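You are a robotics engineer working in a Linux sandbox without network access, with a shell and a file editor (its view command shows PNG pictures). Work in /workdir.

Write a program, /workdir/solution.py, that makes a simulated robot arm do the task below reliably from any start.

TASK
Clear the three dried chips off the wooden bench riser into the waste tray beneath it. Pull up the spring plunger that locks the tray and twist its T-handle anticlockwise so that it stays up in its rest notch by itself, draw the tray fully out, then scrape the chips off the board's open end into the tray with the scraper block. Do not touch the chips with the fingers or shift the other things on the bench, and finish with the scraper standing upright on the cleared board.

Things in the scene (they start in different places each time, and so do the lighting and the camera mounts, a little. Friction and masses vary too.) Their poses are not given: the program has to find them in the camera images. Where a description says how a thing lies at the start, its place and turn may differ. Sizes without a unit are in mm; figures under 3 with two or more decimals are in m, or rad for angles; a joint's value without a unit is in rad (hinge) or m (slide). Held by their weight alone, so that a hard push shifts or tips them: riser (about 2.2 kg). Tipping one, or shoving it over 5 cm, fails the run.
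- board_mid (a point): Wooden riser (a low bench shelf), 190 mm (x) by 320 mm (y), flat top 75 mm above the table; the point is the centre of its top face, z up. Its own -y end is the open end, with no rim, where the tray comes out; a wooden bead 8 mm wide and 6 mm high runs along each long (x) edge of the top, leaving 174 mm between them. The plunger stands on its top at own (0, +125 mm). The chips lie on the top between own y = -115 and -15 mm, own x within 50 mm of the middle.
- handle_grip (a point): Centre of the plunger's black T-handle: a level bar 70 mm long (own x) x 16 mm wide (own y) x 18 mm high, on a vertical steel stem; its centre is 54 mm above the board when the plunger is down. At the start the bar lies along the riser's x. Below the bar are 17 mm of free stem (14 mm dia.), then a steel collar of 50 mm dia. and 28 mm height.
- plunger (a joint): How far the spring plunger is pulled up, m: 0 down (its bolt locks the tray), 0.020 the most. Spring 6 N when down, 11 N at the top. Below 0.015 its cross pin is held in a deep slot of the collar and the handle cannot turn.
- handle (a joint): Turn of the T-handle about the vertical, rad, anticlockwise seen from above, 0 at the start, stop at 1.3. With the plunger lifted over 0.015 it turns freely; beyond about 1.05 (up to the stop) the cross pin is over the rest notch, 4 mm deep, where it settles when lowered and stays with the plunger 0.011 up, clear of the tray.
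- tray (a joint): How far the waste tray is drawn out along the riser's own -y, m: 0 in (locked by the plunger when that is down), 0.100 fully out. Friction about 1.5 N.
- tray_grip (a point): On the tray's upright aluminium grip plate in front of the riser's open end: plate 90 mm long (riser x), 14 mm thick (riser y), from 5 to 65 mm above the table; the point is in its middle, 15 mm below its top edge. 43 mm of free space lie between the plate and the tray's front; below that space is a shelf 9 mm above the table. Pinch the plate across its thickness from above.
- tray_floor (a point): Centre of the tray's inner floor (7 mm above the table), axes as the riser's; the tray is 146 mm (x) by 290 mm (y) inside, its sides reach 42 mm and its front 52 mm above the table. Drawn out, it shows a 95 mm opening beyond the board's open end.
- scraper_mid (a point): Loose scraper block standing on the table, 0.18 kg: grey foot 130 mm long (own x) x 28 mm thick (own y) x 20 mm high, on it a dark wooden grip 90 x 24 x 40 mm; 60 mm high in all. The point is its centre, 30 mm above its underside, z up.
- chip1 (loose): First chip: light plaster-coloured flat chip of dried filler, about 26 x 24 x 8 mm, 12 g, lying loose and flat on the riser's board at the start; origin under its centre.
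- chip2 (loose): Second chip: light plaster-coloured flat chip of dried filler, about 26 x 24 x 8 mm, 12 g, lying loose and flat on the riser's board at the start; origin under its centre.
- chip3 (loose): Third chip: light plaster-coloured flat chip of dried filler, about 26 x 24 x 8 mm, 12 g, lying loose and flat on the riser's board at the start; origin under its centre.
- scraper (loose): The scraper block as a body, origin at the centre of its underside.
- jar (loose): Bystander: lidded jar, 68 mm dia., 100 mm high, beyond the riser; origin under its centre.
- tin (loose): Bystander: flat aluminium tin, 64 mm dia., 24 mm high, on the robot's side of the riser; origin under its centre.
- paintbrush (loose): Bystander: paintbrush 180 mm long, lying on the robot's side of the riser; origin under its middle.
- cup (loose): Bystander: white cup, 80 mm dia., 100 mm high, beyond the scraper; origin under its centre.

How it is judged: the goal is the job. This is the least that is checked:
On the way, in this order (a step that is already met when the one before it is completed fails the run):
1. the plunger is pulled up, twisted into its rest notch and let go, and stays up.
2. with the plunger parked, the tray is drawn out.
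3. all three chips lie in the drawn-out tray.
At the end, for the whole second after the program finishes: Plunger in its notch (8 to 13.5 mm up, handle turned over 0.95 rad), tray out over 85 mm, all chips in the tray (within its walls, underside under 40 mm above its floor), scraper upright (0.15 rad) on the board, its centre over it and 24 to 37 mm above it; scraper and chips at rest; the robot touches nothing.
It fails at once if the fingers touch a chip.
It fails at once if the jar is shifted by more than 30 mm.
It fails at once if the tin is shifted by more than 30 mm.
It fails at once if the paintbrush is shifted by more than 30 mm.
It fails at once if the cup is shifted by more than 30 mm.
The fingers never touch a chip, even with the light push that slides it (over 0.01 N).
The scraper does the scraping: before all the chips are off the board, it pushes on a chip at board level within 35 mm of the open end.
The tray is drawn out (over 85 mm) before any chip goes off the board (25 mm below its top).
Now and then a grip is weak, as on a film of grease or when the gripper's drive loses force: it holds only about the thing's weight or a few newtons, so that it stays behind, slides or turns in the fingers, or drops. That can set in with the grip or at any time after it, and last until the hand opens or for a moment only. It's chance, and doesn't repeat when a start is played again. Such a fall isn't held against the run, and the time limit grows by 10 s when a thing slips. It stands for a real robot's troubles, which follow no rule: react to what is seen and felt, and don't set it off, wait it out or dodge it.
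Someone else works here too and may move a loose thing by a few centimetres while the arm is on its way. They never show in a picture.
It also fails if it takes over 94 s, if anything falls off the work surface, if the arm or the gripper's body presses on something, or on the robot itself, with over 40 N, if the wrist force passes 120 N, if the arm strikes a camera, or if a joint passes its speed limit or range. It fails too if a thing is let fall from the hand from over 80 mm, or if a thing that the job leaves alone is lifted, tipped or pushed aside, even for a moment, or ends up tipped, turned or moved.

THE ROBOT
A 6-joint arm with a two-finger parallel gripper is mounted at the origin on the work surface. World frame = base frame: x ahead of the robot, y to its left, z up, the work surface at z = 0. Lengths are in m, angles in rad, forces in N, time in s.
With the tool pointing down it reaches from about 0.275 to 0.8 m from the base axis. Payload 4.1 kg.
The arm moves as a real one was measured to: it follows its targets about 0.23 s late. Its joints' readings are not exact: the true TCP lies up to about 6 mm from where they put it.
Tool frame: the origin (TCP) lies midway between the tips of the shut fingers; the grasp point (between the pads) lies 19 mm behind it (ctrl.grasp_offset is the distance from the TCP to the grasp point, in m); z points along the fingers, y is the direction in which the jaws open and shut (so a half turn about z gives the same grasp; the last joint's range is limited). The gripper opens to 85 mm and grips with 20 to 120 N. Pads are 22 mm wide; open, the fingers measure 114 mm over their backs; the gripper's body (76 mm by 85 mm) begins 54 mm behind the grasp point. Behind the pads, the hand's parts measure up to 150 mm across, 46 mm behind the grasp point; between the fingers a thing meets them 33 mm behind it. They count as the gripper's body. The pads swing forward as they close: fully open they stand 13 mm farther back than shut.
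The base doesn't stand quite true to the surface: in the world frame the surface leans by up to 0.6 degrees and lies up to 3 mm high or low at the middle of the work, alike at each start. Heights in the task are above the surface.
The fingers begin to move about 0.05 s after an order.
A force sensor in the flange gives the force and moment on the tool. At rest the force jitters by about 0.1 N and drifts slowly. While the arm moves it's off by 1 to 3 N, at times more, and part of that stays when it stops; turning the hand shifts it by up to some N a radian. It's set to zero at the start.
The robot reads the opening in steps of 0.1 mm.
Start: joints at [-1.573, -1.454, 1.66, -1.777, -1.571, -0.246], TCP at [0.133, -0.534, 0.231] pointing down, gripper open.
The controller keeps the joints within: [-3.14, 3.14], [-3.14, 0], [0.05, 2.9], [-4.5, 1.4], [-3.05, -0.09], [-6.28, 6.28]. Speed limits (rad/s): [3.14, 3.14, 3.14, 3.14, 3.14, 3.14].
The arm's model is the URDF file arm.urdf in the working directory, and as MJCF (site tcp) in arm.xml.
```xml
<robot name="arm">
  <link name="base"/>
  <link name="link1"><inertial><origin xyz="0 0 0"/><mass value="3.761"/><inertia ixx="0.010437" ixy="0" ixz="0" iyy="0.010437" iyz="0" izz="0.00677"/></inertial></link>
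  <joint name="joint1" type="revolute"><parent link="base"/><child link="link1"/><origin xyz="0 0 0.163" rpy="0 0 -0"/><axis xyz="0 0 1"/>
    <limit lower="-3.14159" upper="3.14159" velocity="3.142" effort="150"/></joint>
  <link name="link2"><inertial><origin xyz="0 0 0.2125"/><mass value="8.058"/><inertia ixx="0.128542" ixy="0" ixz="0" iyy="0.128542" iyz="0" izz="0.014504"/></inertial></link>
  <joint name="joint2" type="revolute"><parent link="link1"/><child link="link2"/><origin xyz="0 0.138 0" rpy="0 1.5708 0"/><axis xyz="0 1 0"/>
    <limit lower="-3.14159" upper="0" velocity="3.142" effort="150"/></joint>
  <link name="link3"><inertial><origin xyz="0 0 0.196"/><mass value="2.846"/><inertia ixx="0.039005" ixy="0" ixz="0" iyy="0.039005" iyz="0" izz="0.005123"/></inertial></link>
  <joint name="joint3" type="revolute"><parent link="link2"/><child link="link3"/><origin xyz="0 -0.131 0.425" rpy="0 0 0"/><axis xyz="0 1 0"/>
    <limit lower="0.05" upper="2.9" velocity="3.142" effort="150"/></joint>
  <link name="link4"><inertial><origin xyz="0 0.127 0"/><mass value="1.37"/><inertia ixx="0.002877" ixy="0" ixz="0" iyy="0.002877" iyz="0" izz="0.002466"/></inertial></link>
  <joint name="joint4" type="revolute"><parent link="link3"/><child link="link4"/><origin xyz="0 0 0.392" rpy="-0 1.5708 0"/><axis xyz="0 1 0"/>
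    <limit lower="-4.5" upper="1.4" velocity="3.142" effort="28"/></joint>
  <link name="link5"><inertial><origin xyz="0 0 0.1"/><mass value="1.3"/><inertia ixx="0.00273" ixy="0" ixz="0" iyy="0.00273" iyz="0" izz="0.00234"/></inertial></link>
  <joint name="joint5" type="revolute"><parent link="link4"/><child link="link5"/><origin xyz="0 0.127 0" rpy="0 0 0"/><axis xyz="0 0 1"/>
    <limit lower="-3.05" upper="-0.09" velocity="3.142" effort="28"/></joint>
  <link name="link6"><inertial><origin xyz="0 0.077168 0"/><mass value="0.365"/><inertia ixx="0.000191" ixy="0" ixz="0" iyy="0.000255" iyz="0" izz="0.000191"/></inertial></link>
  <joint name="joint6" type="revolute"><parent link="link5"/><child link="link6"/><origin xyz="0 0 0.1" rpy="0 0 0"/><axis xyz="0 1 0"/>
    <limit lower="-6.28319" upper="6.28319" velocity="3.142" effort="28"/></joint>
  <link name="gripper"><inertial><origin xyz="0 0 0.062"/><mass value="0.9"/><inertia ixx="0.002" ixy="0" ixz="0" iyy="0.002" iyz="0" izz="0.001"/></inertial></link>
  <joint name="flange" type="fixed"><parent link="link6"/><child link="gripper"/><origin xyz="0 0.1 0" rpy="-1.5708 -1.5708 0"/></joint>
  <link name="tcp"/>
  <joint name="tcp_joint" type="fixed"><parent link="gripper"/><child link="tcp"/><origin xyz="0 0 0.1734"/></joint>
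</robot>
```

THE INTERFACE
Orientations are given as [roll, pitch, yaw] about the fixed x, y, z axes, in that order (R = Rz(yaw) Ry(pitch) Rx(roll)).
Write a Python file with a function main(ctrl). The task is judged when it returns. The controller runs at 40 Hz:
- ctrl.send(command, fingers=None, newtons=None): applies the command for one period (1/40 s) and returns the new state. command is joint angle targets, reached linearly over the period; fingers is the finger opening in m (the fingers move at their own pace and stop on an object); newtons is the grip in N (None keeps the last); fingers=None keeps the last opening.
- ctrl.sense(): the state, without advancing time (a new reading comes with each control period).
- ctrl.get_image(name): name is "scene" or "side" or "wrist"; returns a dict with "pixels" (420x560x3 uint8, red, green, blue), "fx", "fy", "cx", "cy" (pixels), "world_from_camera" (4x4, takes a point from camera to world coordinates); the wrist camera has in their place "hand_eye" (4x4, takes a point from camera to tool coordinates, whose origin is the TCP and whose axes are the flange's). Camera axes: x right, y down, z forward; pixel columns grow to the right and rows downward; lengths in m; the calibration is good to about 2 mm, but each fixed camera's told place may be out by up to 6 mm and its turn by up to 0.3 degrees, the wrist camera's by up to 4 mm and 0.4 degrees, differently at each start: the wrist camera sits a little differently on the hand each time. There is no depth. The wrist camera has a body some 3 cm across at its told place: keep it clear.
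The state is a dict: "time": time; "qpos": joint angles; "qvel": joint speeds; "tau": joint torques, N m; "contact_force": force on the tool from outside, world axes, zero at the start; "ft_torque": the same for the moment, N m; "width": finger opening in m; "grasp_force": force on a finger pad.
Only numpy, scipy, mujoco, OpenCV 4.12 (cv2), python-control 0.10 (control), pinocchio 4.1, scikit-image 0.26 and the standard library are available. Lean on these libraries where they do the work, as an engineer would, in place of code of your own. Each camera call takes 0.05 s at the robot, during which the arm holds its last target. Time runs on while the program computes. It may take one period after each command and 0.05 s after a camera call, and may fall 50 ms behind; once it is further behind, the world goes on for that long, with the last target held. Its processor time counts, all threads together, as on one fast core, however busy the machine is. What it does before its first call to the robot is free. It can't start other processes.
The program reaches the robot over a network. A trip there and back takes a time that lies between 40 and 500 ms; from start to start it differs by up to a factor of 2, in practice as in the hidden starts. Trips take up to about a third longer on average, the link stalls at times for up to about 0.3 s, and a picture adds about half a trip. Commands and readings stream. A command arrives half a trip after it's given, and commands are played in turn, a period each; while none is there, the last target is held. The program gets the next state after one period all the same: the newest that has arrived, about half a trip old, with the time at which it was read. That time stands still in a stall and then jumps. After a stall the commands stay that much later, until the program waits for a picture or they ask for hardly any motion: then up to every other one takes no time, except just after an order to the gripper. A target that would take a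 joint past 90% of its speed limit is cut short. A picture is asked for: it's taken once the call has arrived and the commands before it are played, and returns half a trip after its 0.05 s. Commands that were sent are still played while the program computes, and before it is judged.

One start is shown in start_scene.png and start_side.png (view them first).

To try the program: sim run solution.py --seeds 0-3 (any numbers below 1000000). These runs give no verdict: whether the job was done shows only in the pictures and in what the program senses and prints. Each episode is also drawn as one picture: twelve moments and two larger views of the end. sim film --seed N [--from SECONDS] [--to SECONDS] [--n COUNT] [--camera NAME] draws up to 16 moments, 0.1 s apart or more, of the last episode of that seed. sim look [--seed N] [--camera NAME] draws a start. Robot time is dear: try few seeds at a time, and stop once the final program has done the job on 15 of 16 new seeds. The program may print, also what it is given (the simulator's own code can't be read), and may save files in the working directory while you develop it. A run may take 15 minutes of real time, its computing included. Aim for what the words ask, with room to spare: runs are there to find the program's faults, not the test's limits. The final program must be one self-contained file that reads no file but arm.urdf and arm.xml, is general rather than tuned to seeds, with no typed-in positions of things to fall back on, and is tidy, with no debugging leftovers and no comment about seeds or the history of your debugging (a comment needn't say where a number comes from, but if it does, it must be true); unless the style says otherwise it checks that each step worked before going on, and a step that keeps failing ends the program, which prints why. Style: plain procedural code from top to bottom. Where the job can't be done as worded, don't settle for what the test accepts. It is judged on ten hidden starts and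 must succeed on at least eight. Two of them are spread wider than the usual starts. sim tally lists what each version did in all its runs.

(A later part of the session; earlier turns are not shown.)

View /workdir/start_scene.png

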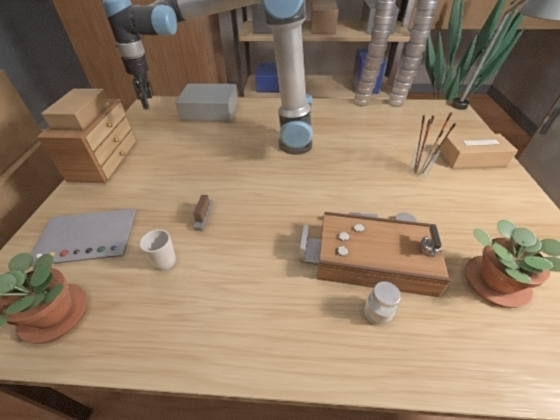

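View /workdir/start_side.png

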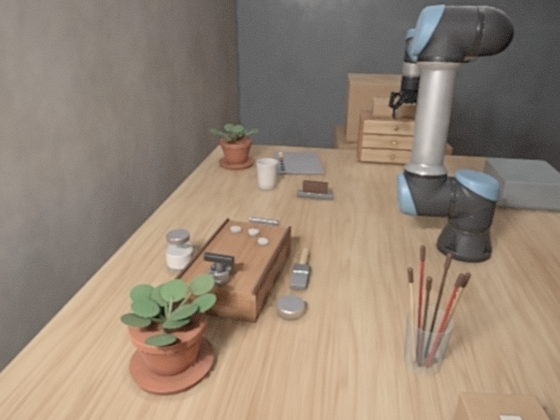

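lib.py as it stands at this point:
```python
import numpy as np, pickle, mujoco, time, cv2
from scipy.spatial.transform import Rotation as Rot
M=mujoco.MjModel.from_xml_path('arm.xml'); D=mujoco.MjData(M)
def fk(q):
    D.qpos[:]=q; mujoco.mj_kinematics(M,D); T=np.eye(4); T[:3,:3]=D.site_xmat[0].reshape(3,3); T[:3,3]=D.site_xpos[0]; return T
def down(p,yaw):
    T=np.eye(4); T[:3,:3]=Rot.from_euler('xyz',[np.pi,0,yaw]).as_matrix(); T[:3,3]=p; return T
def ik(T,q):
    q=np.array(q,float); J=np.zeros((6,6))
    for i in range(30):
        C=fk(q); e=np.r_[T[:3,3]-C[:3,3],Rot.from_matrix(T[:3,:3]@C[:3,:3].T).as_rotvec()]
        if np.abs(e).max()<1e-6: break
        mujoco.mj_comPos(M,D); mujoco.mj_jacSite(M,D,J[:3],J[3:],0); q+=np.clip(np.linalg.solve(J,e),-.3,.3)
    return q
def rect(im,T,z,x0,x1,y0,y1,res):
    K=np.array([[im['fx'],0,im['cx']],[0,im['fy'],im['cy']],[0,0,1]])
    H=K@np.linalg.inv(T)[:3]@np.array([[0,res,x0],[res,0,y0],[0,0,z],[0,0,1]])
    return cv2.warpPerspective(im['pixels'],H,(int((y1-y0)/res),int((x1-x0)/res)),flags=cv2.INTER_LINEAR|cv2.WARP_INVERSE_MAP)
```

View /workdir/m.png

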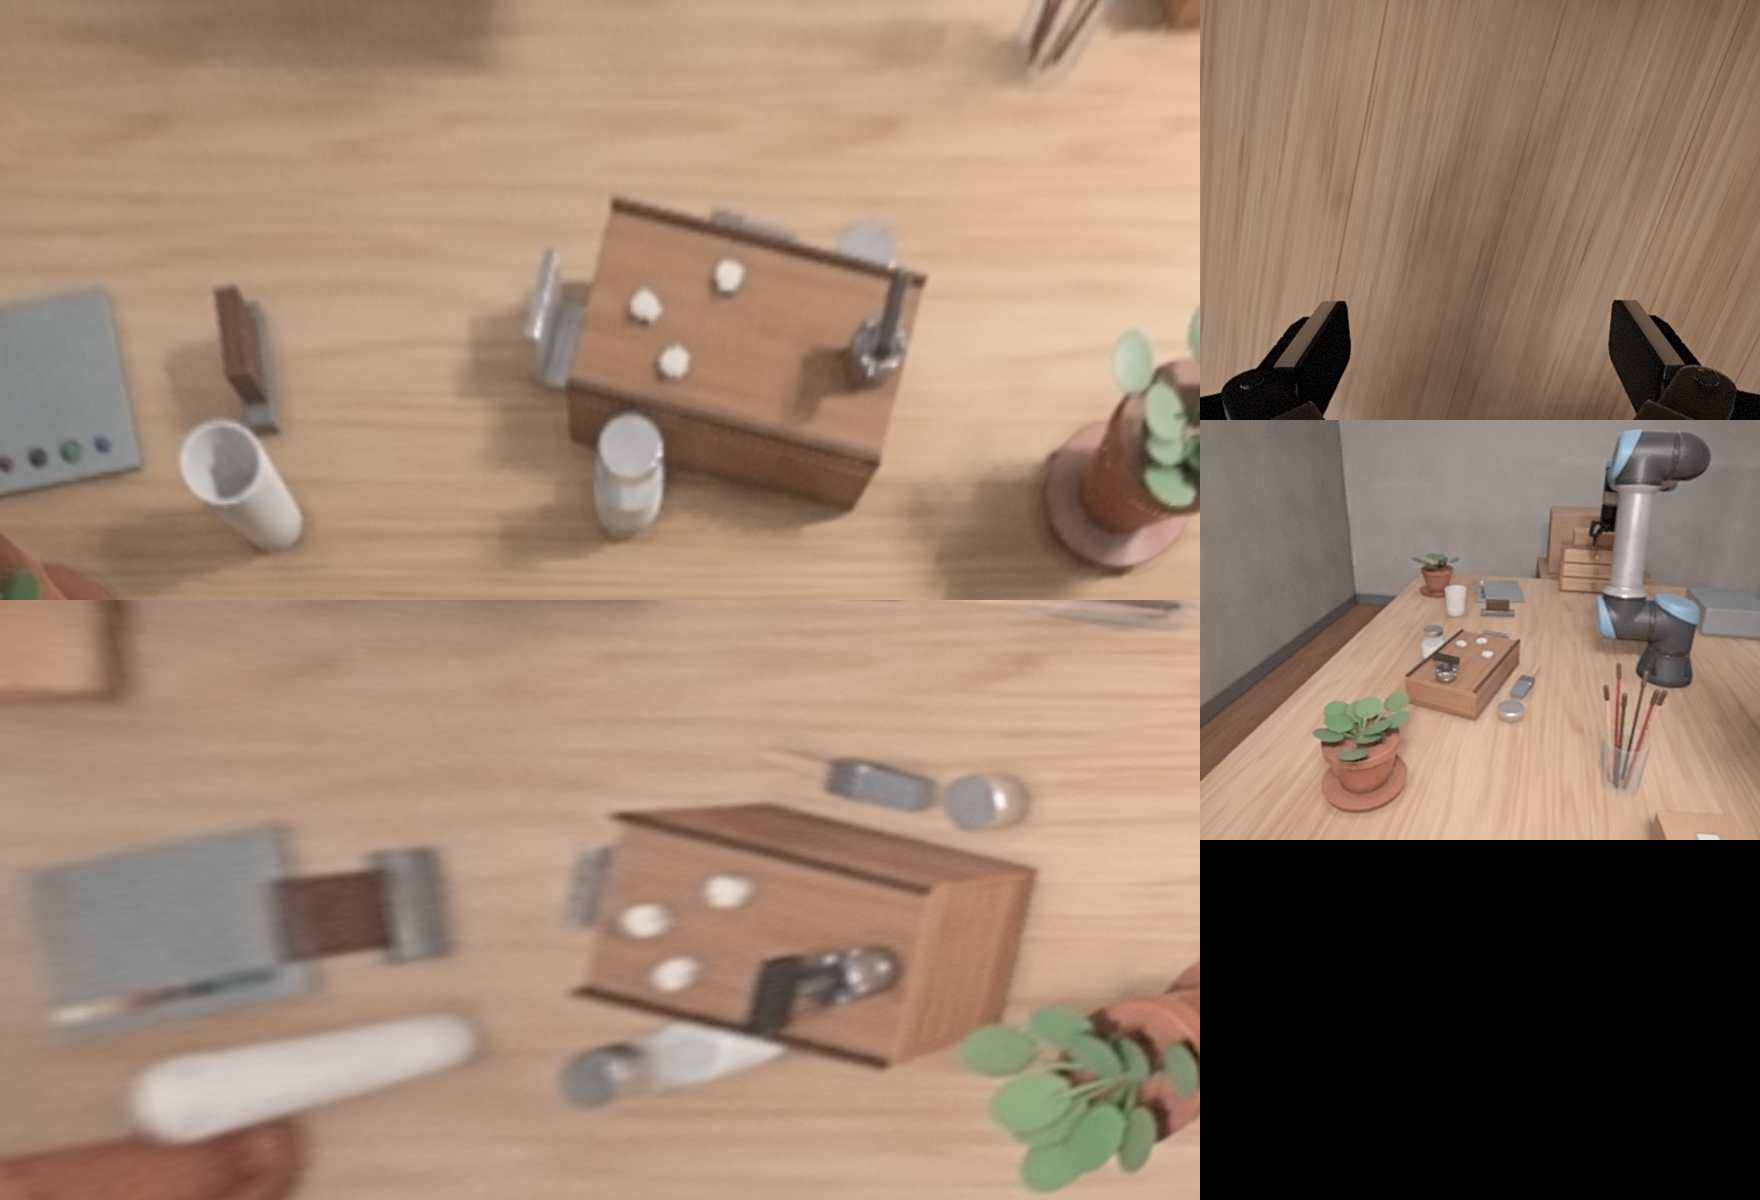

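```bash
cd /workdir; cat lib.py > cap1.py; cat >> cap1.py <<'E'
def main(ctrl):
    q=ctrl.sense()['qpos']; out=[]
    def snap(n):
        im=ctrl.get_image(n); s=ctrl.send(q); im=dict(im); im['name']=n; im['q']=s['qpos']; im['qc']=q; im['w']=s['width']; out.append(im); print(n,s['time'],np.round(s['qpos']-q,4),s['contact_force'].round(2))
    for n in ('scene','side','wrist'): snap(n)
    for p,yaw,T,f in [((.45,-.3,.22),0,1.6,None),((.48,.13,.32),0,1.6,None),((.48,.25,.22),0,1.,None),((.5,.25,.22),np.pi/2,1.2,None),((.5,.13,.3),np.pi,1.2,0)]:
        g=ik(down(p,yaw),q); n=int(T*40)
        for i in range(1,n+1):
            u=i/n; ctrl.send(q+(g-q)*u*u*(3-2*u),fingers=f)
        q=g
        log=[]
        for i in range(36):
            s=ctrl.send(q); log.append(np.abs(s['qpos']-q).max())
        print(np.round(log[::3],4))
        snap('wrist')
    snap('scene'); snap('side')
    pickle.dump(out,open(f'd/c1_{out[0]["fx"]:.3f}.pkl','wb'))
E
sim run cap1.py --seeds 0,1,2,6; ls d
```

```text
seed 0: ran (15.0 s)
  peaks (forces smoothed over 0.04 s; joint_speed as a share of its limit): {'wrist_N': 1.02, 'joint_speed': 0.67}
  printed:
    scene 0.1917 [ 0.  0. -0. -0.  0.  0.] [0.09 0.06 0.04]
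    side 0.4417 [0. 0. 0. 0. 0. 0.] [-0.31 -0.02  0.07]
    wrist 0.6917 [0. 0. 0. 0. 0. 0.] [-0.18 -0.04  0.1 ]
    [0.0858 0.0569 0.0347 0.0197 0.0108 0.0058 0.0031 0.0016 0.0009 0.0004
     0.0002 0.0001]
    wrist 3.45 [-0.  0. -0. -0.  0.  0.] [-8.23 -4.31 -0.56]
    [0.0974 0.0648 0.0398 0.0229 0.0128 0.0069 0.0037 0.002  0.0011 0.0006
     0.0003 0.0002]
    wrist 6.2083 [-0.  0.  0. -0.  0. -0.] [-8.5  -4.41 -0.68]
    [0.0652 0.0442 0.0275 0.016  0.0089 0.0049 0.0026 0.0014 0.0007 0.0004
     0.0002 0.0001]
    wrist 8.3667 [-0. -0. -0.  0.  0. -0.] [-7.91 -3.82 -0.34]
    [0.3038 0.2041 0.126  0.0728 0.0406 0.0222 0.0119 0.0063 0.0034 0.0018
     0.0009 0.0005]
    wrist 10.725 [-0.  0.  0. -0. -0.  0.] [ -5.17 -14.49  -0.05]
    [0.3465 0.2327 0.1437 0.0831 0.0463 0.0253 0.0136 0.0072 0.0038 0.002
     0.0011 0.0006]
    wrist 13.075 [ 0. -0.  0. -0. -0.  0.] [ 5.9  -9.99 -0.41]
    scene 13.3333 [ 0. -0.  0.  0. -0.  0.] [ 5.69 -9.91 -0.27]
    side 13.5833 [ 0. -0.  0.  0. -0.  0.] [ 5.78 -9.82 -0.02]
seed 1: ran (14.95 s)
  peaks (forces smoothed over 0.04 s; joint_speed as a share of its limit): {'wrist_N': 1.0, 'joint_speed': 0.67}
  printed:
    scene 0.1917 [0. 0. 0. 0. 0. 0.] [ 0.04  0.01 -0.08]
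    side 0.4333 [0. 0. 0. 0. 0. 0.] [-0.12  0.07 -0.24]
    wrist 0.675 [0. 0. 0. 0. 0. 0.] [-0.22  0.04 -0.06]
    [0.0858 0.0569 0.0347 0.0197 0.0108 0.0058 0.0031 0.0016 0.0009 0.0004
     0.0002 0.0001]
    wrist 3.4333 [-0.  0. -0. -0. -0.  0.] [ 1.07  6.75 -0.07]
    [0.0957 0.0639 0.0393 0.0213 0.0126 0.0064 0.0034 0.0018 0.001  0.0006
     0.0003 0.0001]
    wrist 6.1833 [-0.  0. -0. -0.  0. -0.] [1.31 6.08 0.31]
    [0.0652 0.0442 0.0275 0.016  0.0089 0.0049 0.0024 0.0014 0.0007 0.0004
     0.0002 0.0001]
    wrist 8.3333 [-0.  0.  0.  0.  0. -0.] [2.62 6.09 0.73]
    [0.2801 0.1943 0.1189 0.0684 0.0356 0.0207 0.0111 0.0055 0.0031 0.0016
     0.0008 0.0005]
    wrist 10.6917 [-0.  0.  0. -0.  0.  0.] [-4.76  8.87 -0.12]
    [0.3443 0.2315 0.1431 0.0827 0.0461 0.0252 0.0135 0.0067 0.0038 0.0019
     0.0011 0.0006]
    wrist 13.05 [ 0. -0.  0. -0. -0.  0.] [-8.15  2.88  0.93]
    scene 13.2917 [ 0. -0.  0. -0. -0.  0.] [-8.12  2.99  0.86]
    side 13.5417 [ 0.  0.  0. -0. -0.  0.] [-7.93  3.    0.82]
seed 2: ran (15.27 s)
  peaks (forces smoothed over 0.04 s; joint_speed as a share of its limit): {'wrist_N': 1.03, 'joint_speed': 0.68}
  printed:
    scene 0.2083 [-0.  0.  0.  0.  0.  0.] [-0.01 -0.05  0.  ]
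    side 0.4833 [0. 0. 0. 0. 0. 0.] [ 0.05 -0.07 -0.15]
    wrist 0.7667 [0. 0. 0. 0. 0. 0.] [-0.11 -0.18 -0.13]
    [0.0931 0.0628 0.039  0.0225 0.0124 0.0067 0.0036 0.0019 0.001  0.0005
     0.0003 0.0001]
    wrist 3.55 [-0.  0. -0. -0. -0.  0.] [-0.07  1.29 -0.21]
    [0.1055 0.0714 0.0447 0.026  0.0146 0.008  0.0043 0.0023 0.0012 0.0006
     0.0003 0.0002]
    wrist 6.325 [-0.  0. -0.  0.  0. -0.] [-0.29  1.61  0.58]
    [0.0704 0.0486 0.0308 0.0181 0.0102 0.0056 0.003  0.0016 0.0009 0.0005
     0.0002 0.0001]
    wrist 8.5083 [-0.  0.  0. -0.  0. -0.] [-0.46  1.52 -0.15]
    [0.3285 0.2246 0.1413 0.0826 0.0464 0.0254 0.0137 0.0073 0.0039 0.002
     0.0011 0.0006]
    wrist 10.9 [-0.  0.  0.  0. -0.  0.] [-2.92  1.39 -0.5 ]
    [0.3746 0.2561 0.1611 0.0942 0.0529 0.0289 0.0156 0.0083 0.0044 0.0023
     0.0012 0.0006]
    wrist 13.2833 [ 0.  0.  0. -0. -0.  0.] [-3.   -1.34 -0.07]
    scene 13.5583 [ 0. -0.  0.  0. -0.  0.] [-3.17 -1.34  0.01]
    side 13.8333 [ 0. -0.  0.  0. -0.  0.] [-3.2  -1.09  0.32]
seed 6: ran (15.33 s)
  peaks (forces smoothed over 0.04 s; joint_speed as a share of its limit): {'wrist_N': 1.02, 'joint_speed': 0.67}
  printed:
    scene 0.2083 [0. 0. 0. 0. 0. 0.] [0.13 0.14 0.24]
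    side 0.4917 [0. 0. 0. 0. 0. 0.] [-0.14  0.06 -0.26]
    wrist 0.775 [0. 0. 0. 0. 0. 0.] [ 0.12 -0.09 -0.  ]
    [0.0931 0.0628 0.039  0.0225 0.0124 0.0067 0.0036 0.0019 0.001  0.0005
     0.0003 0.0001]
    wrist 3.5667 [-0.  0. -0. -0.  0.  0.] [-5.13 -1.9   0.12]
    [0.1055 0.0714 0.0447 0.026  0.0146 0.008  0.0043 0.0023 0.0012 0.0006
     0.0003 0.0002]
    wrist 6.3583 [-0.  0.  0.  0.  0. -0.] [-5.17 -1.21 -0.16]
    [0.0704 0.0486 0.0308 0.0181 0.0102 0.0056 0.003  0.0016 0.0009 0.0004
     0.0002 0.0001]
    wrist 8.55 [-0.  0.  0. -0. -0. -0.] [-5.99 -1.51  0.32]
    [0.3285 0.2246 0.1413 0.0826 0.0464 0.0254 0.0137 0.0073 0.0039 0.002
     0.0012 0.0006]
    wrist 10.9333 [-0.  0.  0. -0. -0.  0.] [-5.35 -7.89  0.55]
    [0.389  0.2561 0.1611 0.0942 0.0529 0.0289 0.0156 0.0083 0.0044 0.0023
     0.0012 0.0006]
    wrist 13.3167 [ 0.  0.  0. -0. -0.  0.] [ 1.78 -6.76 -0.61]
    scene 13.6083 [ 0. -0.  0.  0. -0.  0.] [ 1.95 -6.72 -0.46]
    side 13.8917 [ 0. -0.  0.  0. -0.  0.] [ 2.1  -6.62 -0.56]
seed 0 drawn, picture: /workdir/pics/film_5_0.png
seed 1 drawn, picture: /workdir/pics/film_5_1.png
seed 2 drawn, picture: /workdir/pics/film_5_2.png
seed 6 drawn, picture: /workdir/pics/film_5_6.png
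4 run
c0.pkl
c1_298.450.pkl
```

```bash
cd /workdir; python -c "
from lib import *
np.set_printoptions(precision=4,suppress=True)
o=pickle.load(open('d/c1_298.450.pkl','rb'))
for k in o[:3]: print({a:b for a,b in k.items() if a!='pixels'})
ims=[k['pixels'] for k in o[1:]]
cv2.imwrite('m.png',np.vstack([np.hstack(ims[i:i+3]) for i in (0,3,6)])[...,::-1])
"
```

View /workdir/m.png

```text
{'fx': 298.4501691993107, 'fy': 298.4501691993107, 'cx': 275.86499819431236, 'cy': 208.23992207131352, 'world_from_camera': array([[-0.0262,  0.7389, -0.6733,  1.1186],
       [ 0.9997,  0.0187, -0.0184,  0.002 ],
       [-0.001 , -0.6736, -0.7391,  0.7499],
       [ 0.    ,  0.    ,  0.    ,  1.    ]]), 'name': 'scene', 'q': array([-1.5731, -1.4535,  1.66  , -1.7773, -1.5708, -0.2461]), 'qc': array([-1.5731, -1.4535,  1.66  , -1.7773, -1.5708, -0.2461]), 'w': 0.085344}
{'fx': 440.77097217126783, 'fy': 440.77097217126783, 'cx': 281.0899278987513, 'cy': 202.59015350898437, 'world_from_camera': array([[-0.9889, -0.0762,  0.1274,  0.3448],
       [-0.1464,  0.3592, -0.9217,  1.1866],
       [ 0.0245, -0.9301, -0.3664,  0.6142],
       [ 0.    ,  0.    ,  0.    ,  1.    ]]), 'name': 'side', 'q': array([-1.5731, -1.4535,  1.66  , -1.7773, -1.5708, -0.2461]), 'qc': array([-1.5731, -1.4535,  1.66  , -1.7773, -1.5708, -0.2461]), 'w': 0.085344}
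{'fx': 440.11649615958845, 'fy': 440.11649615958845, 'cx': 281.5214423027986, 'cy': 217.2650352370196, 'hand_eye': array([[ 0.0013, -0.9582, -0.2861,  0.0737],
       [ 1.    ,  0.0013,  0.0004,  0.0004],
       [-0.    , -0.2861,  0.9582, -0.1427],
       [ 0.    ,  0.    ,  0.    ,  1.    ]]), 'name': 'wrist', 'q': array([-1.5731, -1.4535,  1.66  , -1.7773, -1.5708, -0.2461]), 'qc': array([-1.5731, -1.4535,  1.66  , -1.7773, -1.5708, -0.2461]), 'w': 0.085344}
```

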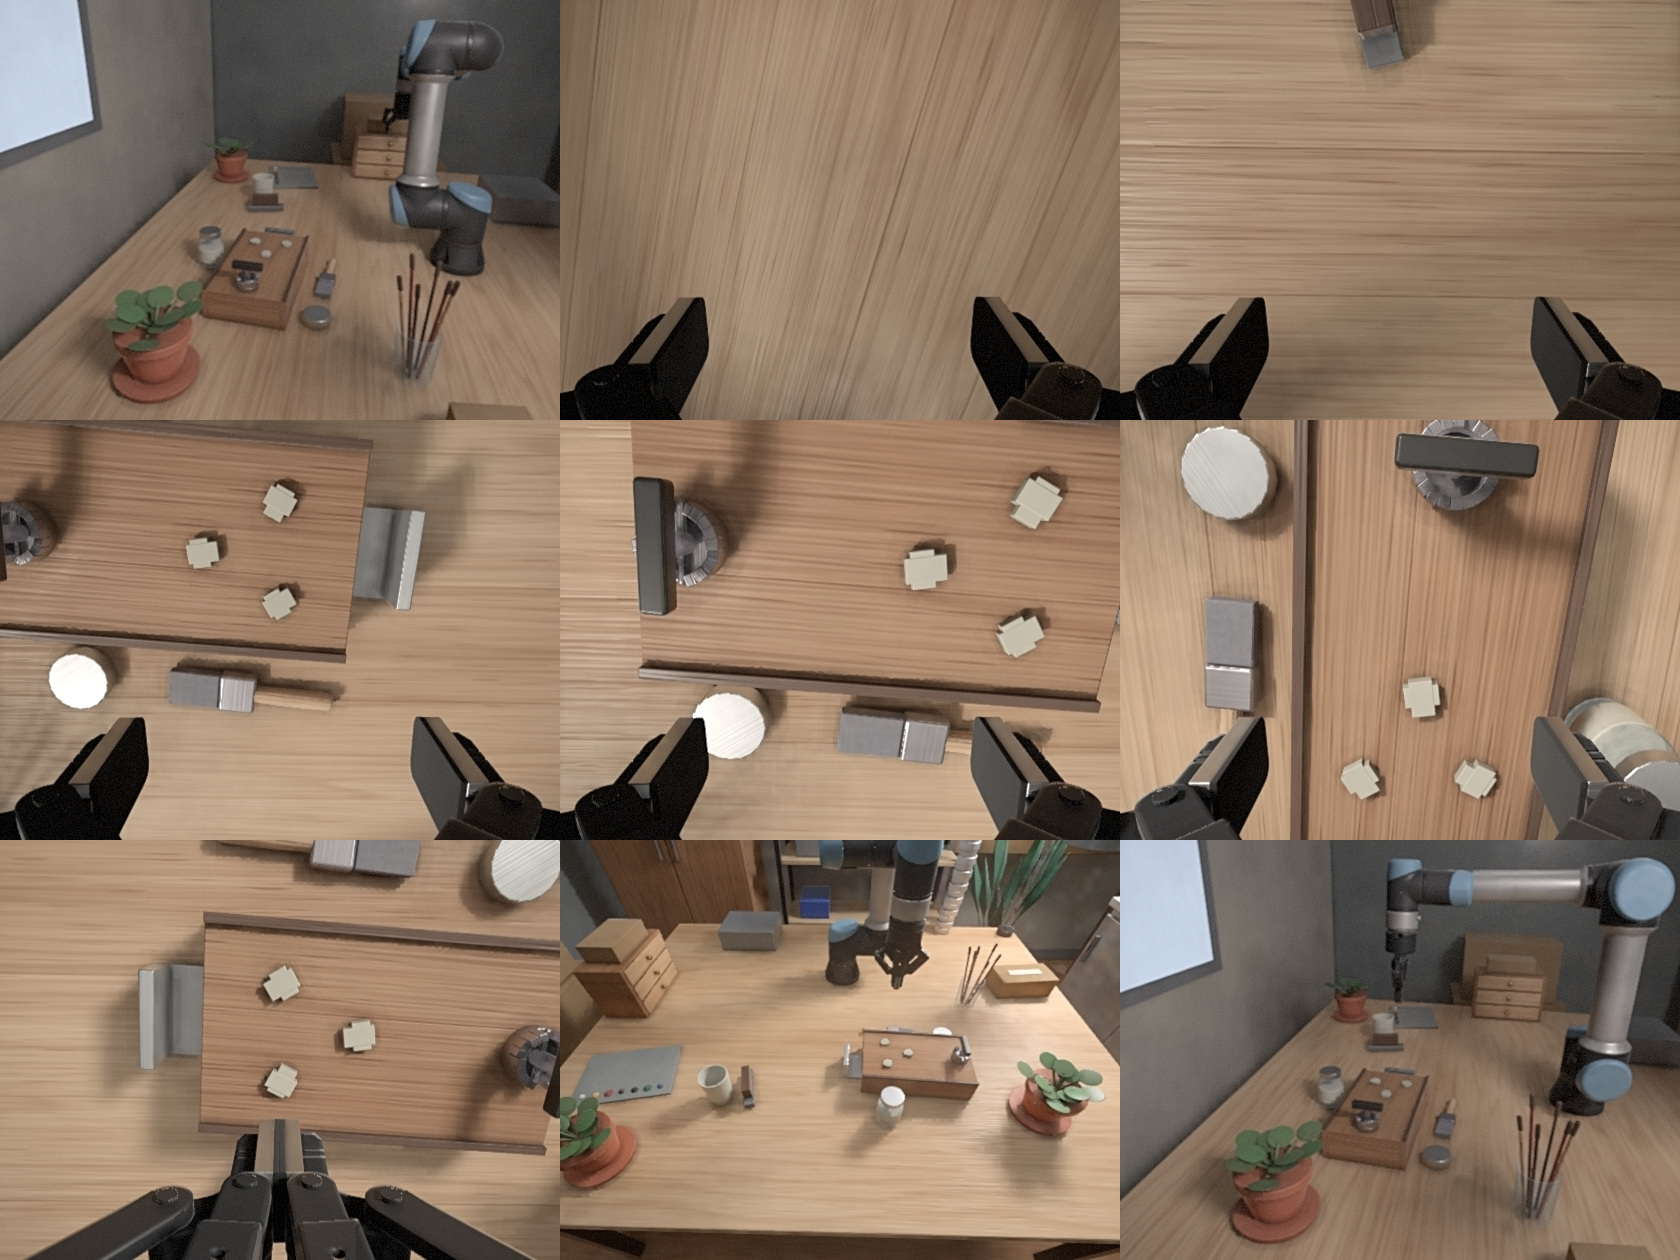

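```bash
cd /workdir; mv d/c1_298.450.pkl d/c1_6.pkl; cat > v1.py <<'E'
from lib import *
o=pickle.load(open('d/c1_6.pkl','rb')); o0=pickle.load(open('d/c0.pkl','rb'))
def ch(p):
    l=np.log(cv2.GaussianBlur(p.astype(np.float32),(0,0),.8)+8)
    red=l[...,0]-l[...,1]; grey=l[...,2]-l[...,0]; dark=-l.mean(2)
    return [np.clip(a,0,255).astype(np.uint8) for a in((red-np.median(red))*800+128,(grey-np.median(grey))*250+100,(dark-np.median(dark))*100+100)]
rows=[np.hstack(ch(p)) for p in (o[0]['pixels'],o0['scene']['pixels'],o[1]['pixels'],o[4]['pixels'])]
cv2.imwrite('m.png',np.vstack(rows))
E
python v1.py
```

View /workdir/m.png

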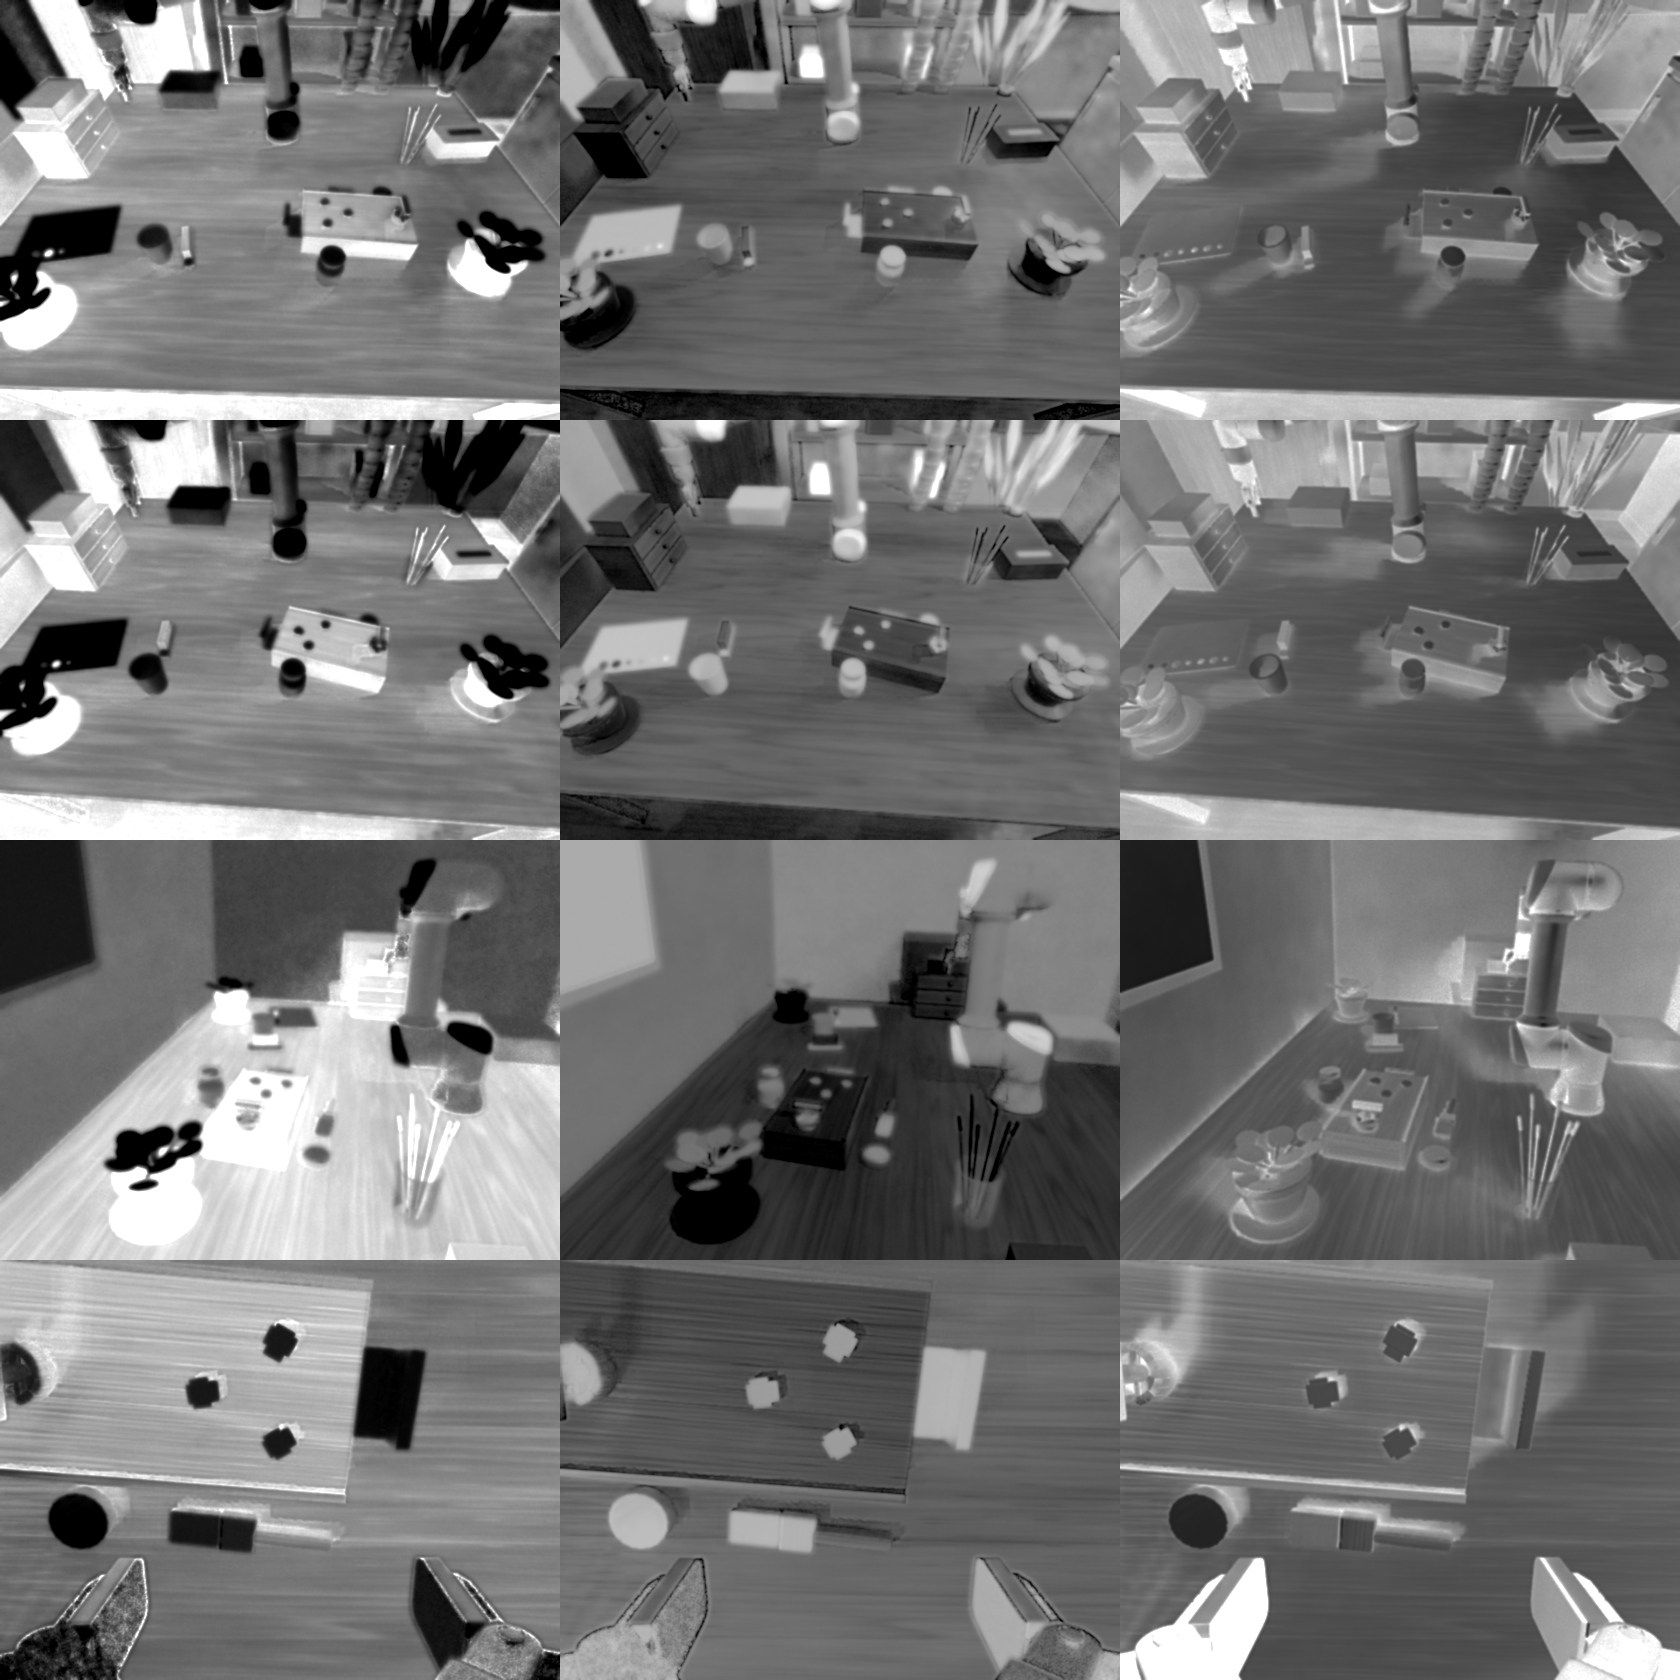

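```bash
cd /workdir; cat > cap2.py <<'E'
import pickle
def main(ctrl):
    out={n:dict(ctrl.get_image(n)) for n in ('scene','side','wrist')}
    tag='%06d'%int(abs(out['scene']['world_from_camera'][1,3])*1e7%1e6)
    print(tag); pickle.dump(out,open(f'd/s_{tag}.pkl','wb'))
E
sim run cap2.py --seeds 0-15 | grep -E '^seed.*ran|^    [0-9]' | paste - - | tee d/tags.txt
while read a s r t u tag; do mv d/s_$tag.pkl d/start_${s%:}.pkl; done < d/tags.txt; ls d
```

```text
seed 0: ran (1.97 s)	    095665
seed 1: ran (1.96 s)	    142756
seed 2: ran (2.05 s)	    170394
seed 3: ran (2.02 s)	    002221
seed 4: ran (2.02 s)	    252134
seed 5: ran (2.02 s)	    034155
seed 6: ran (2.07 s)	    020052
seed 7: ran (1.81 s)	    060617
seed 8: ran (1.91 s)	    079097
seed 9: ran (1.77 s)	    164670
seed 10: ran (1.81 s)	    144787
seed 11: ran (1.91 s)	    259153
seed 12: ran (1.86 s)	    151403
seed 13: ran (2.03 s)	    090907
seed 14: ran (1.97 s)	    007789
seed 15: ran (1.9 s)	    152624
c0.pkl
c1_6.pkl
start_0.pkl
start_1.pkl
start_10.pkl
start_11.pkl
start_12.pkl
start_13.pkl
start_14.pkl
start_15.pkl
start_2.pkl
start_3.pkl
start_4.pkl
start_5.pkl
start_6.pkl
start_7.pkl
start_8.pkl
start_9.pkl
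tags.txt
```

```bash
cd /workdir; cat > vis.py <<'E'
from lib import *
cv2.setNumThreads(1)
def pose(x=0.,y=0.,z=0.,yaw=0.):
    c,s=np.cos(yaw),np.sin(yaw)
    return np.array([[c,-s,0,x],[s,c,0,y],[0,0,1,z],[0,0,0,1.]])
def make_view(image,T):
    log=np.log(image['pixels'].astype(np.float32)+8)
    r,g,b=cv2.split(cv2.GaussianBlur(log,(0,0),.7))
    return dict(K=np.array([[image['fx'],0,image['cx']],[0,image['fy'],image['cy']],[0,0,1]]),cam=T,red=r-g,grey=b-r,dark=-(r+g+b)/3,pixels=image['pixels'])
def flatten(view,cue,frame,half,step):
    grid=np.array([[step,0,-half[0]],[0,step,-half[1]],[0,0,0],[0,0,1]])
    H=view['K']@(np.linalg.inv(view['cam'])@frame)[:3]@grid
    size=tuple(2*round(h/step)+1 for h in half)
    return cv2.warpPerspective(view[cue],H,size,flags=cv2.INTER_LINEAR|cv2.WARP_INVERSE_MAP,borderMode=cv2.BORDER_REPLICATE)
def agreed(views,cue,frame,half,step,full):
    maps=[flatten(v,cue,frame,half,step) for v in views]
    return np.min([np.clip((m-np.median(m[::3,::3]))/full,0,1) for m in maps],axis=0)
def bar_kernel(length,width,rim,yaw,step):
    n=int((np.hypot(length,width)/2+1.5*rim)/step)+1
    y,x=np.mgrid[-n:n+1,-n:n+1]*step
    u,v=x*np.cos(yaw)+y*np.sin(yaw),y*np.cos(yaw)-x*np.sin(yaw)
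    d=np.maximum(np.abs(u)-length/2,np.abs(v)-width/2)
    inside=np.clip(.5-d/step,0,1); ring=np.clip(.5-(d-rim)/step,0,1)-inside
    return (inside/inside.sum()-ring/ring.sum()).astype(np.float32)
def best_match(score,yaws,frame,half,step):
    s=np.array([score(a) for a in yaws]); k,i,j=np.unravel_index(s.argmax(),s.shape)
    return frame@pose(j*step-half[0],i*step-half[1],0,yaws[k]),s.max(),s.max(0)
BENCH=pose(.52,0); BH=(.32,.6)
def spot_riser(views):
    step=.008
    red=agreed(views,'red',BENCH@pose(z=.075),BH,step,.08)
    T,s,m=best_match(lambda a:cv2.filter2D(red,-1,bar_kernel(.19,.32,.03,a,step)),np.radians(np.arange(-90,90,4)),BENCH,BH,step)
    ends=[T,T@pose(yaw=np.pi)]
    g=[sum(flatten(v,'dark',E@pose(0,.125,.129),(.03,.012),.004).mean()+flatten(v,'grey',E@pose(0,-.21,.05),(.04,.012),.004).mean() for v in views) for E in ends]
    return ends[int(np.argmax(g))],s,m,g
def spot_scraper(views,frame,half,step,riser):
    grip=agreed(views,'dark',frame@pose(z=.045),half,step,.7)
    foot=agreed(views,'grey',frame@pose(z=.012),half,step,.3)
    def score(a):
        g=cv2.filter2D(grip,-1,bar_kernel(.09,.024,.02,a,step)); f=cv2.filter2D(foot,-1,bar_kernel(.13,.028,.02,a,step))
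        return np.minimum(g,3*f)+.3*(g+f)
    return best_match(score,np.radians(np.arange(-90,90,10)),frame,half,step)
def project(v,P):
    c=(P-v['cam'][:3,3])@v['cam'][:3,:3]@v['K'].T
    return c[...,:2]/c[...,2:]
def drawbox(img,v,T,lo,hi,col=(0,255,0),sc=1):
    import itertools
    P=np.array(list(itertools.product(*zip(lo,hi))))@T[:3,:3].T+T[:3,3]; p=(project(v,P)+.5)*sc-.5
    for i in range(8):
        for b in (1,2,4):
            if not i&b: cv2.line(img,tuple((p[i]*16).astype(int)),tuple((p[i|b]*16).astype(int)),col,1,cv2.LINE_AA,4)
if __name__=='__main__':
    ims=[];ms=[]
    for s in range(16):
        o=pickle.load(open(f'd/start_{s}.pkl','rb')); t=time.process_time()
        vs=[make_view(o[n],o[n]['world_from_camera']) for n in('scene','side')]
        R,sc,m,g=spot_riser(vs); t1=time.process_time()
        S,ss,m2=spot_scraper(vs,BENCH,BH,.005,R)
        j,i=((S[:2,3]-BENCH[:2,3]+BH)/.005).astype(int); m3=m2.copy(); m3[max(i-16,0):i+16,max(j-16,0):j+16]=0
        print(s,R[:2,3].round(3),round(np.degrees(np.arctan2(R[1,0],R[0,0]))),round(sc,2),round(abs(g[0]-g[1]),2),'|',S[:2,3].round(3),round(np.degrees(np.arctan2(S[1,0],S[0,0]))),round(ss,2),round(m3.max(),2),round(t1-t,2),round(time.process_time()-t1,2))
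        im=o['scene']['pixels'].copy(); drawbox(im,vs[0],R,(-.095,-.16,.075),(.095,.16,.075)); drawbox(im,vs[0],S,(-.065,-.014,0),(.065,.014,0)); ims.append(im[120:340,60:520])
    cv2.imwrite('m.png',np.vstack([np.hstack(ims[i:i+4]) for i in (0,4,8,12)])[...,::-1])
E
python vis.py
```

View /workdir/m.png

```text
0 [0.536 0.152] -14 0.46 1.43 | [ 0.525 -0.375] 10 0.62 0.31 0.62 0.71
1 [0.512 0.272] 14 0.66 2.5 | [ 0.465 -0.305] -20 0.7 0.36 0.61 0.74
2 [0.552 0.184] -10 0.51 1.56 | [0.625 0.175] -90 0.63 0.58 0.42 0.52
3 [0.624 0.16 ] 2 0.54 1.39 | [ 0.525 -0.38 ] -10 0.52 0.25 0.43 0.68
4 [0.52 0.2 ] -10 0.46 1.24 | [ 0.415 -0.37 ] -30 0.47 0.19 0.58 0.76
5 [0.632 0.168] -6 0.65 1.22 | [ 0.385 -0.405] -20 0.67 0.34 0.62 0.75
6 [ 0.84 -0.6 ] 178 0.4 0.58 | [ 0.61  -0.275] 10 0.66 0.28 0.62 0.7
7 [0.496 0.136] -10 0.46 0.9 | [ 0.475 -0.25 ] 40 0.61 0.4 0.6 0.71
8 [0.448 0.304] 6 0.43 0.98 | [ 0.51 -0.31] -10 0.57 0.2 0.64 0.78
9 [ 0.84 -0.6 ] -6 0.44 0.31 | [ 0.575 -0.415] 40 0.56 0.31 0.62 0.79
10 [0.512 0.12 ] -10 0.58 1.03 | [ 0.5   -0.405] 20 0.52 0.21 0.61 0.68
11 [ 0.84 -0.6 ] 178 0.44 0.01 | [ 0.42  -0.335] -10 0.52 0.27 0.38 0.64
12 [0.584 0.176] -10 0.57 1.43 | [ 0.395 -0.305] -10 0.36 0.3 0.51 0.68
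13 [0.6   0.224] -6 0.57 1.44 | [ 0.465 -0.335] -50 0.48 0.33 0.58 0.59
14 [0.648 0.064] 10 0.5 1.41 | [ 0.42  -0.275] 20 0.62 0.2 0.42 0.66
15 [0.536 0.176] -14 0.63 1.38 | [ 0.465 -0.26 ] 10 0.72 0.39 0.53 0.71
```

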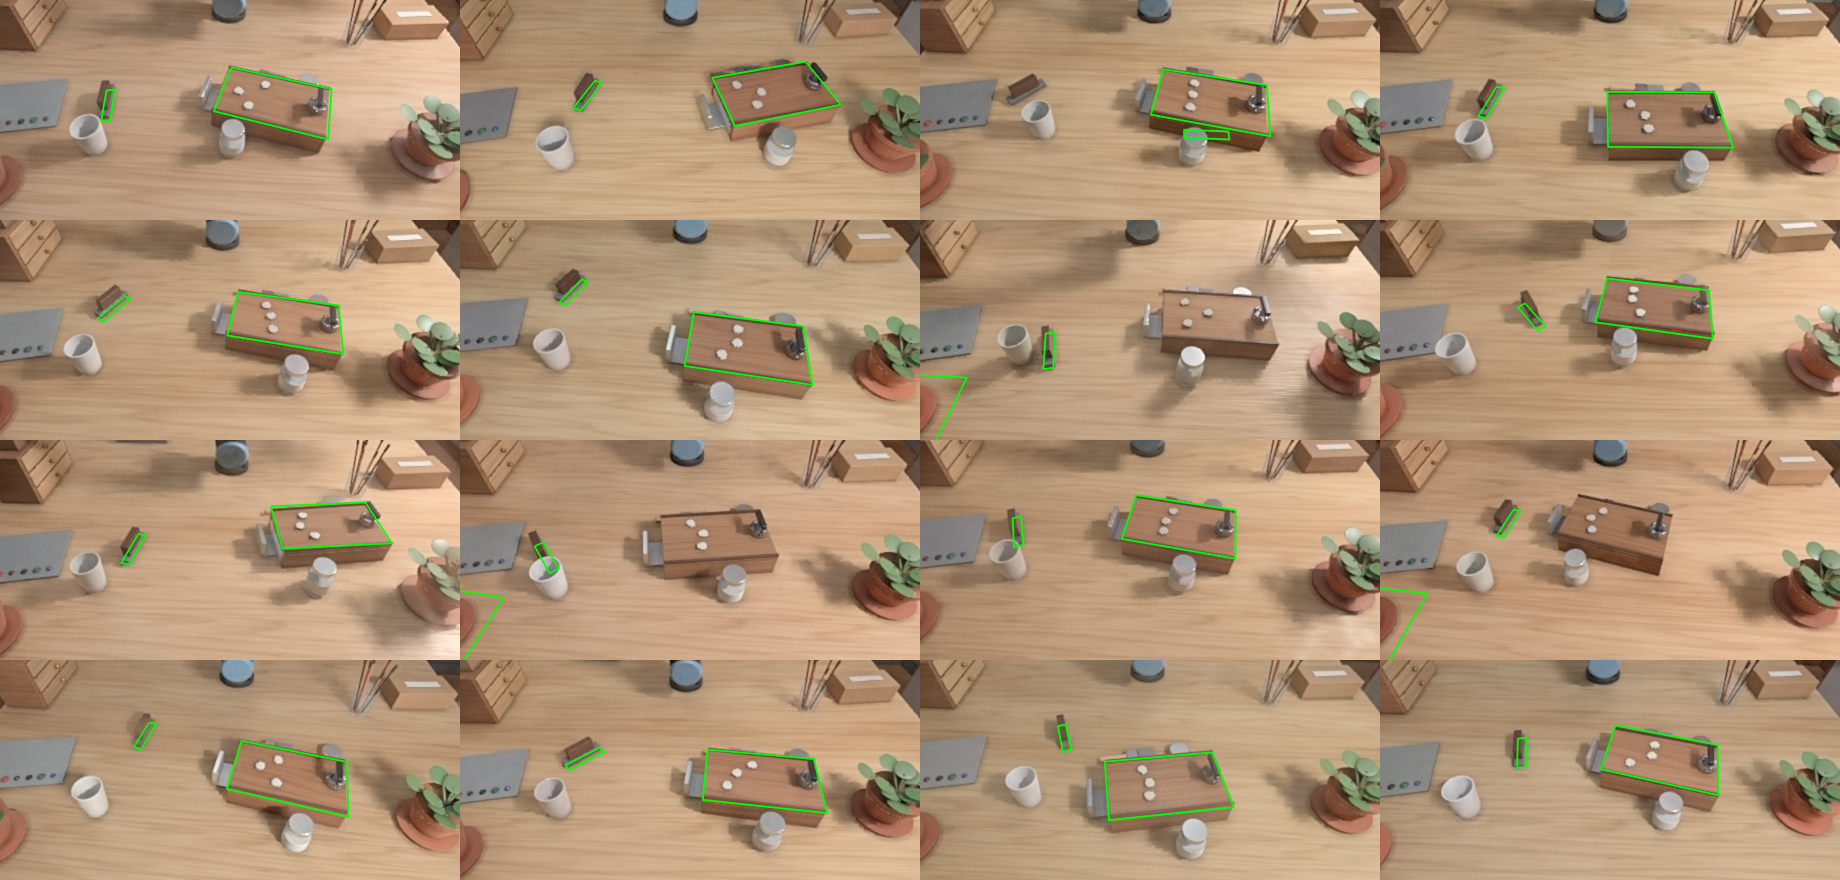

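```bash
cd /workdir; python - <<'E'
s=open('vis.py').read()
a=s.index('def spot_riser'); b=s.index('def project')
s=s[:a]+'''def filt(m,k): return cv2.filter2D(m,-1,k,borderType=cv2.BORDER_CONSTANT)
def spot_riser(views,frame=BENCH,half=BH,step=.012,yaws=np.radians(np.arange(-90,90,6))):
    top=frame@pose(z=.075)
    wood=agreed(views,'red',top,half,step,.06)+.5*agreed(views,'dark',top,half,step,.2)
    T,s,m=best_match(lambda a:filt(wood,bar_kernel(.19,.32,.03,a,step)),yaws,frame,half,step)
    ends=[T,T@pose(yaw=np.pi)]
    g=[sum(flatten(v,'dark',E@pose(0,.125,.129),(.03,.012),.004).mean()+flatten(v,'grey',E@pose(0,-.21,.05),(.04,.012),.004).mean() for v in views) for E in ends]
    return ends[int(np.argmax(g))],s,m,g
def spot_scraper(views,frame,half,step,riser):
    grip=agreed(views,'dark',frame@pose(z=.045),half,step,.7)
    foot=agreed(views,'grey',frame@pose(z=.012),half,step,.3)
    y,x=np.indices(grip.shape)*step; L=np.linalg.inv(riser)@frame
    u=L[0,0]*(x-half[0])+L[0,1]*(y-half[1])+L[0,3]; v=L[1,0]*(x-half[0])+L[1,1]*(y-half[1])+L[1,3]
    free=(np.abs(u)>.2)|(v<-.24)
    def score(a):
        g=filt(grip,bar_kernel(.09,.024,.02,a,step)); f=filt(foot,bar_kernel(.13,.028,.02,a,step))
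        return (np.minimum(g,3*f)+.3*(g+f))*free
    return best_match(score,np.radians(np.arange(-90,90,15)),frame,half,step)
'''+s[b:]
s=s.replace('BH=(.32,.6)','BH=(.336,.6)').replace('.005','.008').replace('max(i-16,0):i+16,max(j-16,0):j+16','max(i-10,0):i+10,max(j-10,0):j+10')
s=s.replace("        print(s,R","        j,i=((R[:2,3]-BENCH[:2,3]+BH)/.012).astype(int); m[max(i-12,0):i+12,max(j-16,0):j+16]=0\n        print(s,m.max().round(2),R")
open('vis.py','w').write(s)
E
python vis.py
(cat lib.py; sed -e '1d' -e '/^if __name__/,$d' vis.py; cat <<'E'
def main(ctrl):
    q=ctrl.sense()['qpos']; out=[]
    def snap(n):
        im=ctrl.get_image(n); s=ctrl.send(q); im=dict(im); im['name']=n; im['q']=s['qpos']; im['qc']=q; im['w']=s['width']; out.append(im); return im
    vs=[make_view(i,i['world_from_camera']) for i in (snap('scene'),snap('side'))]
    R=spot_riser(vs)[0]; S=spot_scraper(vs,BENCH,BH,.008,R)[0]
    print(ctrl.send(q)['time'])
    yw=lambda T:np.arctan2(T[1,0],T[0,0])
    for F,p,yaw,T,f in [(S,(-.02,0,.2),0,1.6,None),(S,(0,0,.11),0,.8,.06),(S,(0,0,.25),-1,.7,.085),(R,(.03,-.02,.28),-np.pi+.01,1.8,None),(R,(0,.125,.2),-np.pi+.01,1.,None),(R,(0,.125,.2),-1.5,1.,None),(R,(0,.125,.2),0,1.,None),(R,(0,-.21,.2),0,1.2,None)]:
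        g=ik(down((F@np.r_[p,1])[:3],yw(F)+yaw),q); n=int(T*40)
        for i in range(1,n+1):
            u=i/n; ctrl.send(q+(g-q)*(u**3*(10-15*u+6*u*u)+.12/T*30*u*u*(1-u)**2),fingers=f)
        q=g
        log=[]
        for i in range(20):
            s=ctrl.send(q); log.append(np.abs(s['qpos']-q).max())
        print(np.round(log[::3],4))
        snap('wrist')
    tag='%06d'%int(abs(out[0]['world_from_camera'][1,3])*1e7%1e6)
    pickle.dump((out,R,S),open(f'd/c3_{tag}.pkl','wb'))
E
) > cap3.py
```

```text
0 0.5 [0.532 0.144] -12 0.68 1.27 | [ 0.528 -0.368] 0 0.6 0.22 0.27 0.18
1 0.39 [0.508 0.276] 12 0.93 2.53 | [ 0.464 -0.304] -15 0.68 0.3 0.26 0.21
2 0.34 [0.556 0.18 ] -12 0.71 1.62 | [ 0.504 -0.4  ] -45 0.56 0.3 0.26 0.25
3 0.41 [0.628 0.156] 6 0.82 1.4 | [ 0.52  -0.376] 0 0.51 0.28 0.28 0.23
4 0.55 [0.52  0.204] -12 0.59 1.19 | [ 0.416 -0.368] -30 0.45 0.24 0.27 0.26
5 0.44 [0.628 0.168] -6 0.91 1.19 | [ 0.384 -0.4  ] -15 0.65 0.24 0.29 0.25
6 0.5 [0.532 0.228] -6 0.51 1.23 | [ 0.616 -0.272] 15 0.61 0.27 0.29 0.24
7 0.6 [0.496 0.132] -6 0.82 0.98 | [ 0.472 -0.256] 45 0.55 0.24 0.22 0.16
8 0.46 [0.448 0.3  ] 6 0.71 1.07 | [ 0.504 -0.304] 0 0.57 0.3 0.19 0.16
9 0.38 [0.52  0.108] 12 0.57 1.42 | [ 0.576 -0.416] 30 0.5 0.25 0.2 0.17
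10 0.46 [0.508 0.12 ] -12 0.83 0.99 | [ 0.496 -0.408] 30 0.52 0.26 0.19 0.16
11 0.42 [0.484 0.036] -12 0.67 1.04 | [ 0.424 -0.336] -15 0.51 0.27 0.27 0.26
12 0.34 [0.58  0.168] -6 0.72 1.47 | [ 0.392 -0.312] 0 0.35 0.18 0.27 0.25
13 0.32 [0.592 0.216] -6 0.75 1.34 | [ 0.464 -0.336] -45 0.46 0.19 0.28 0.26
14 0.35 [0.652 0.06 ] 12 0.69 1.31 | [ 0.416 -0.272] 15 0.61 0.2 0.29 0.24
15 0.33 [0.544 0.18 ] -12 0.76 1.48 | [ 0.464 -0.264] 0 0.64 0.22 0.26 0.25
```

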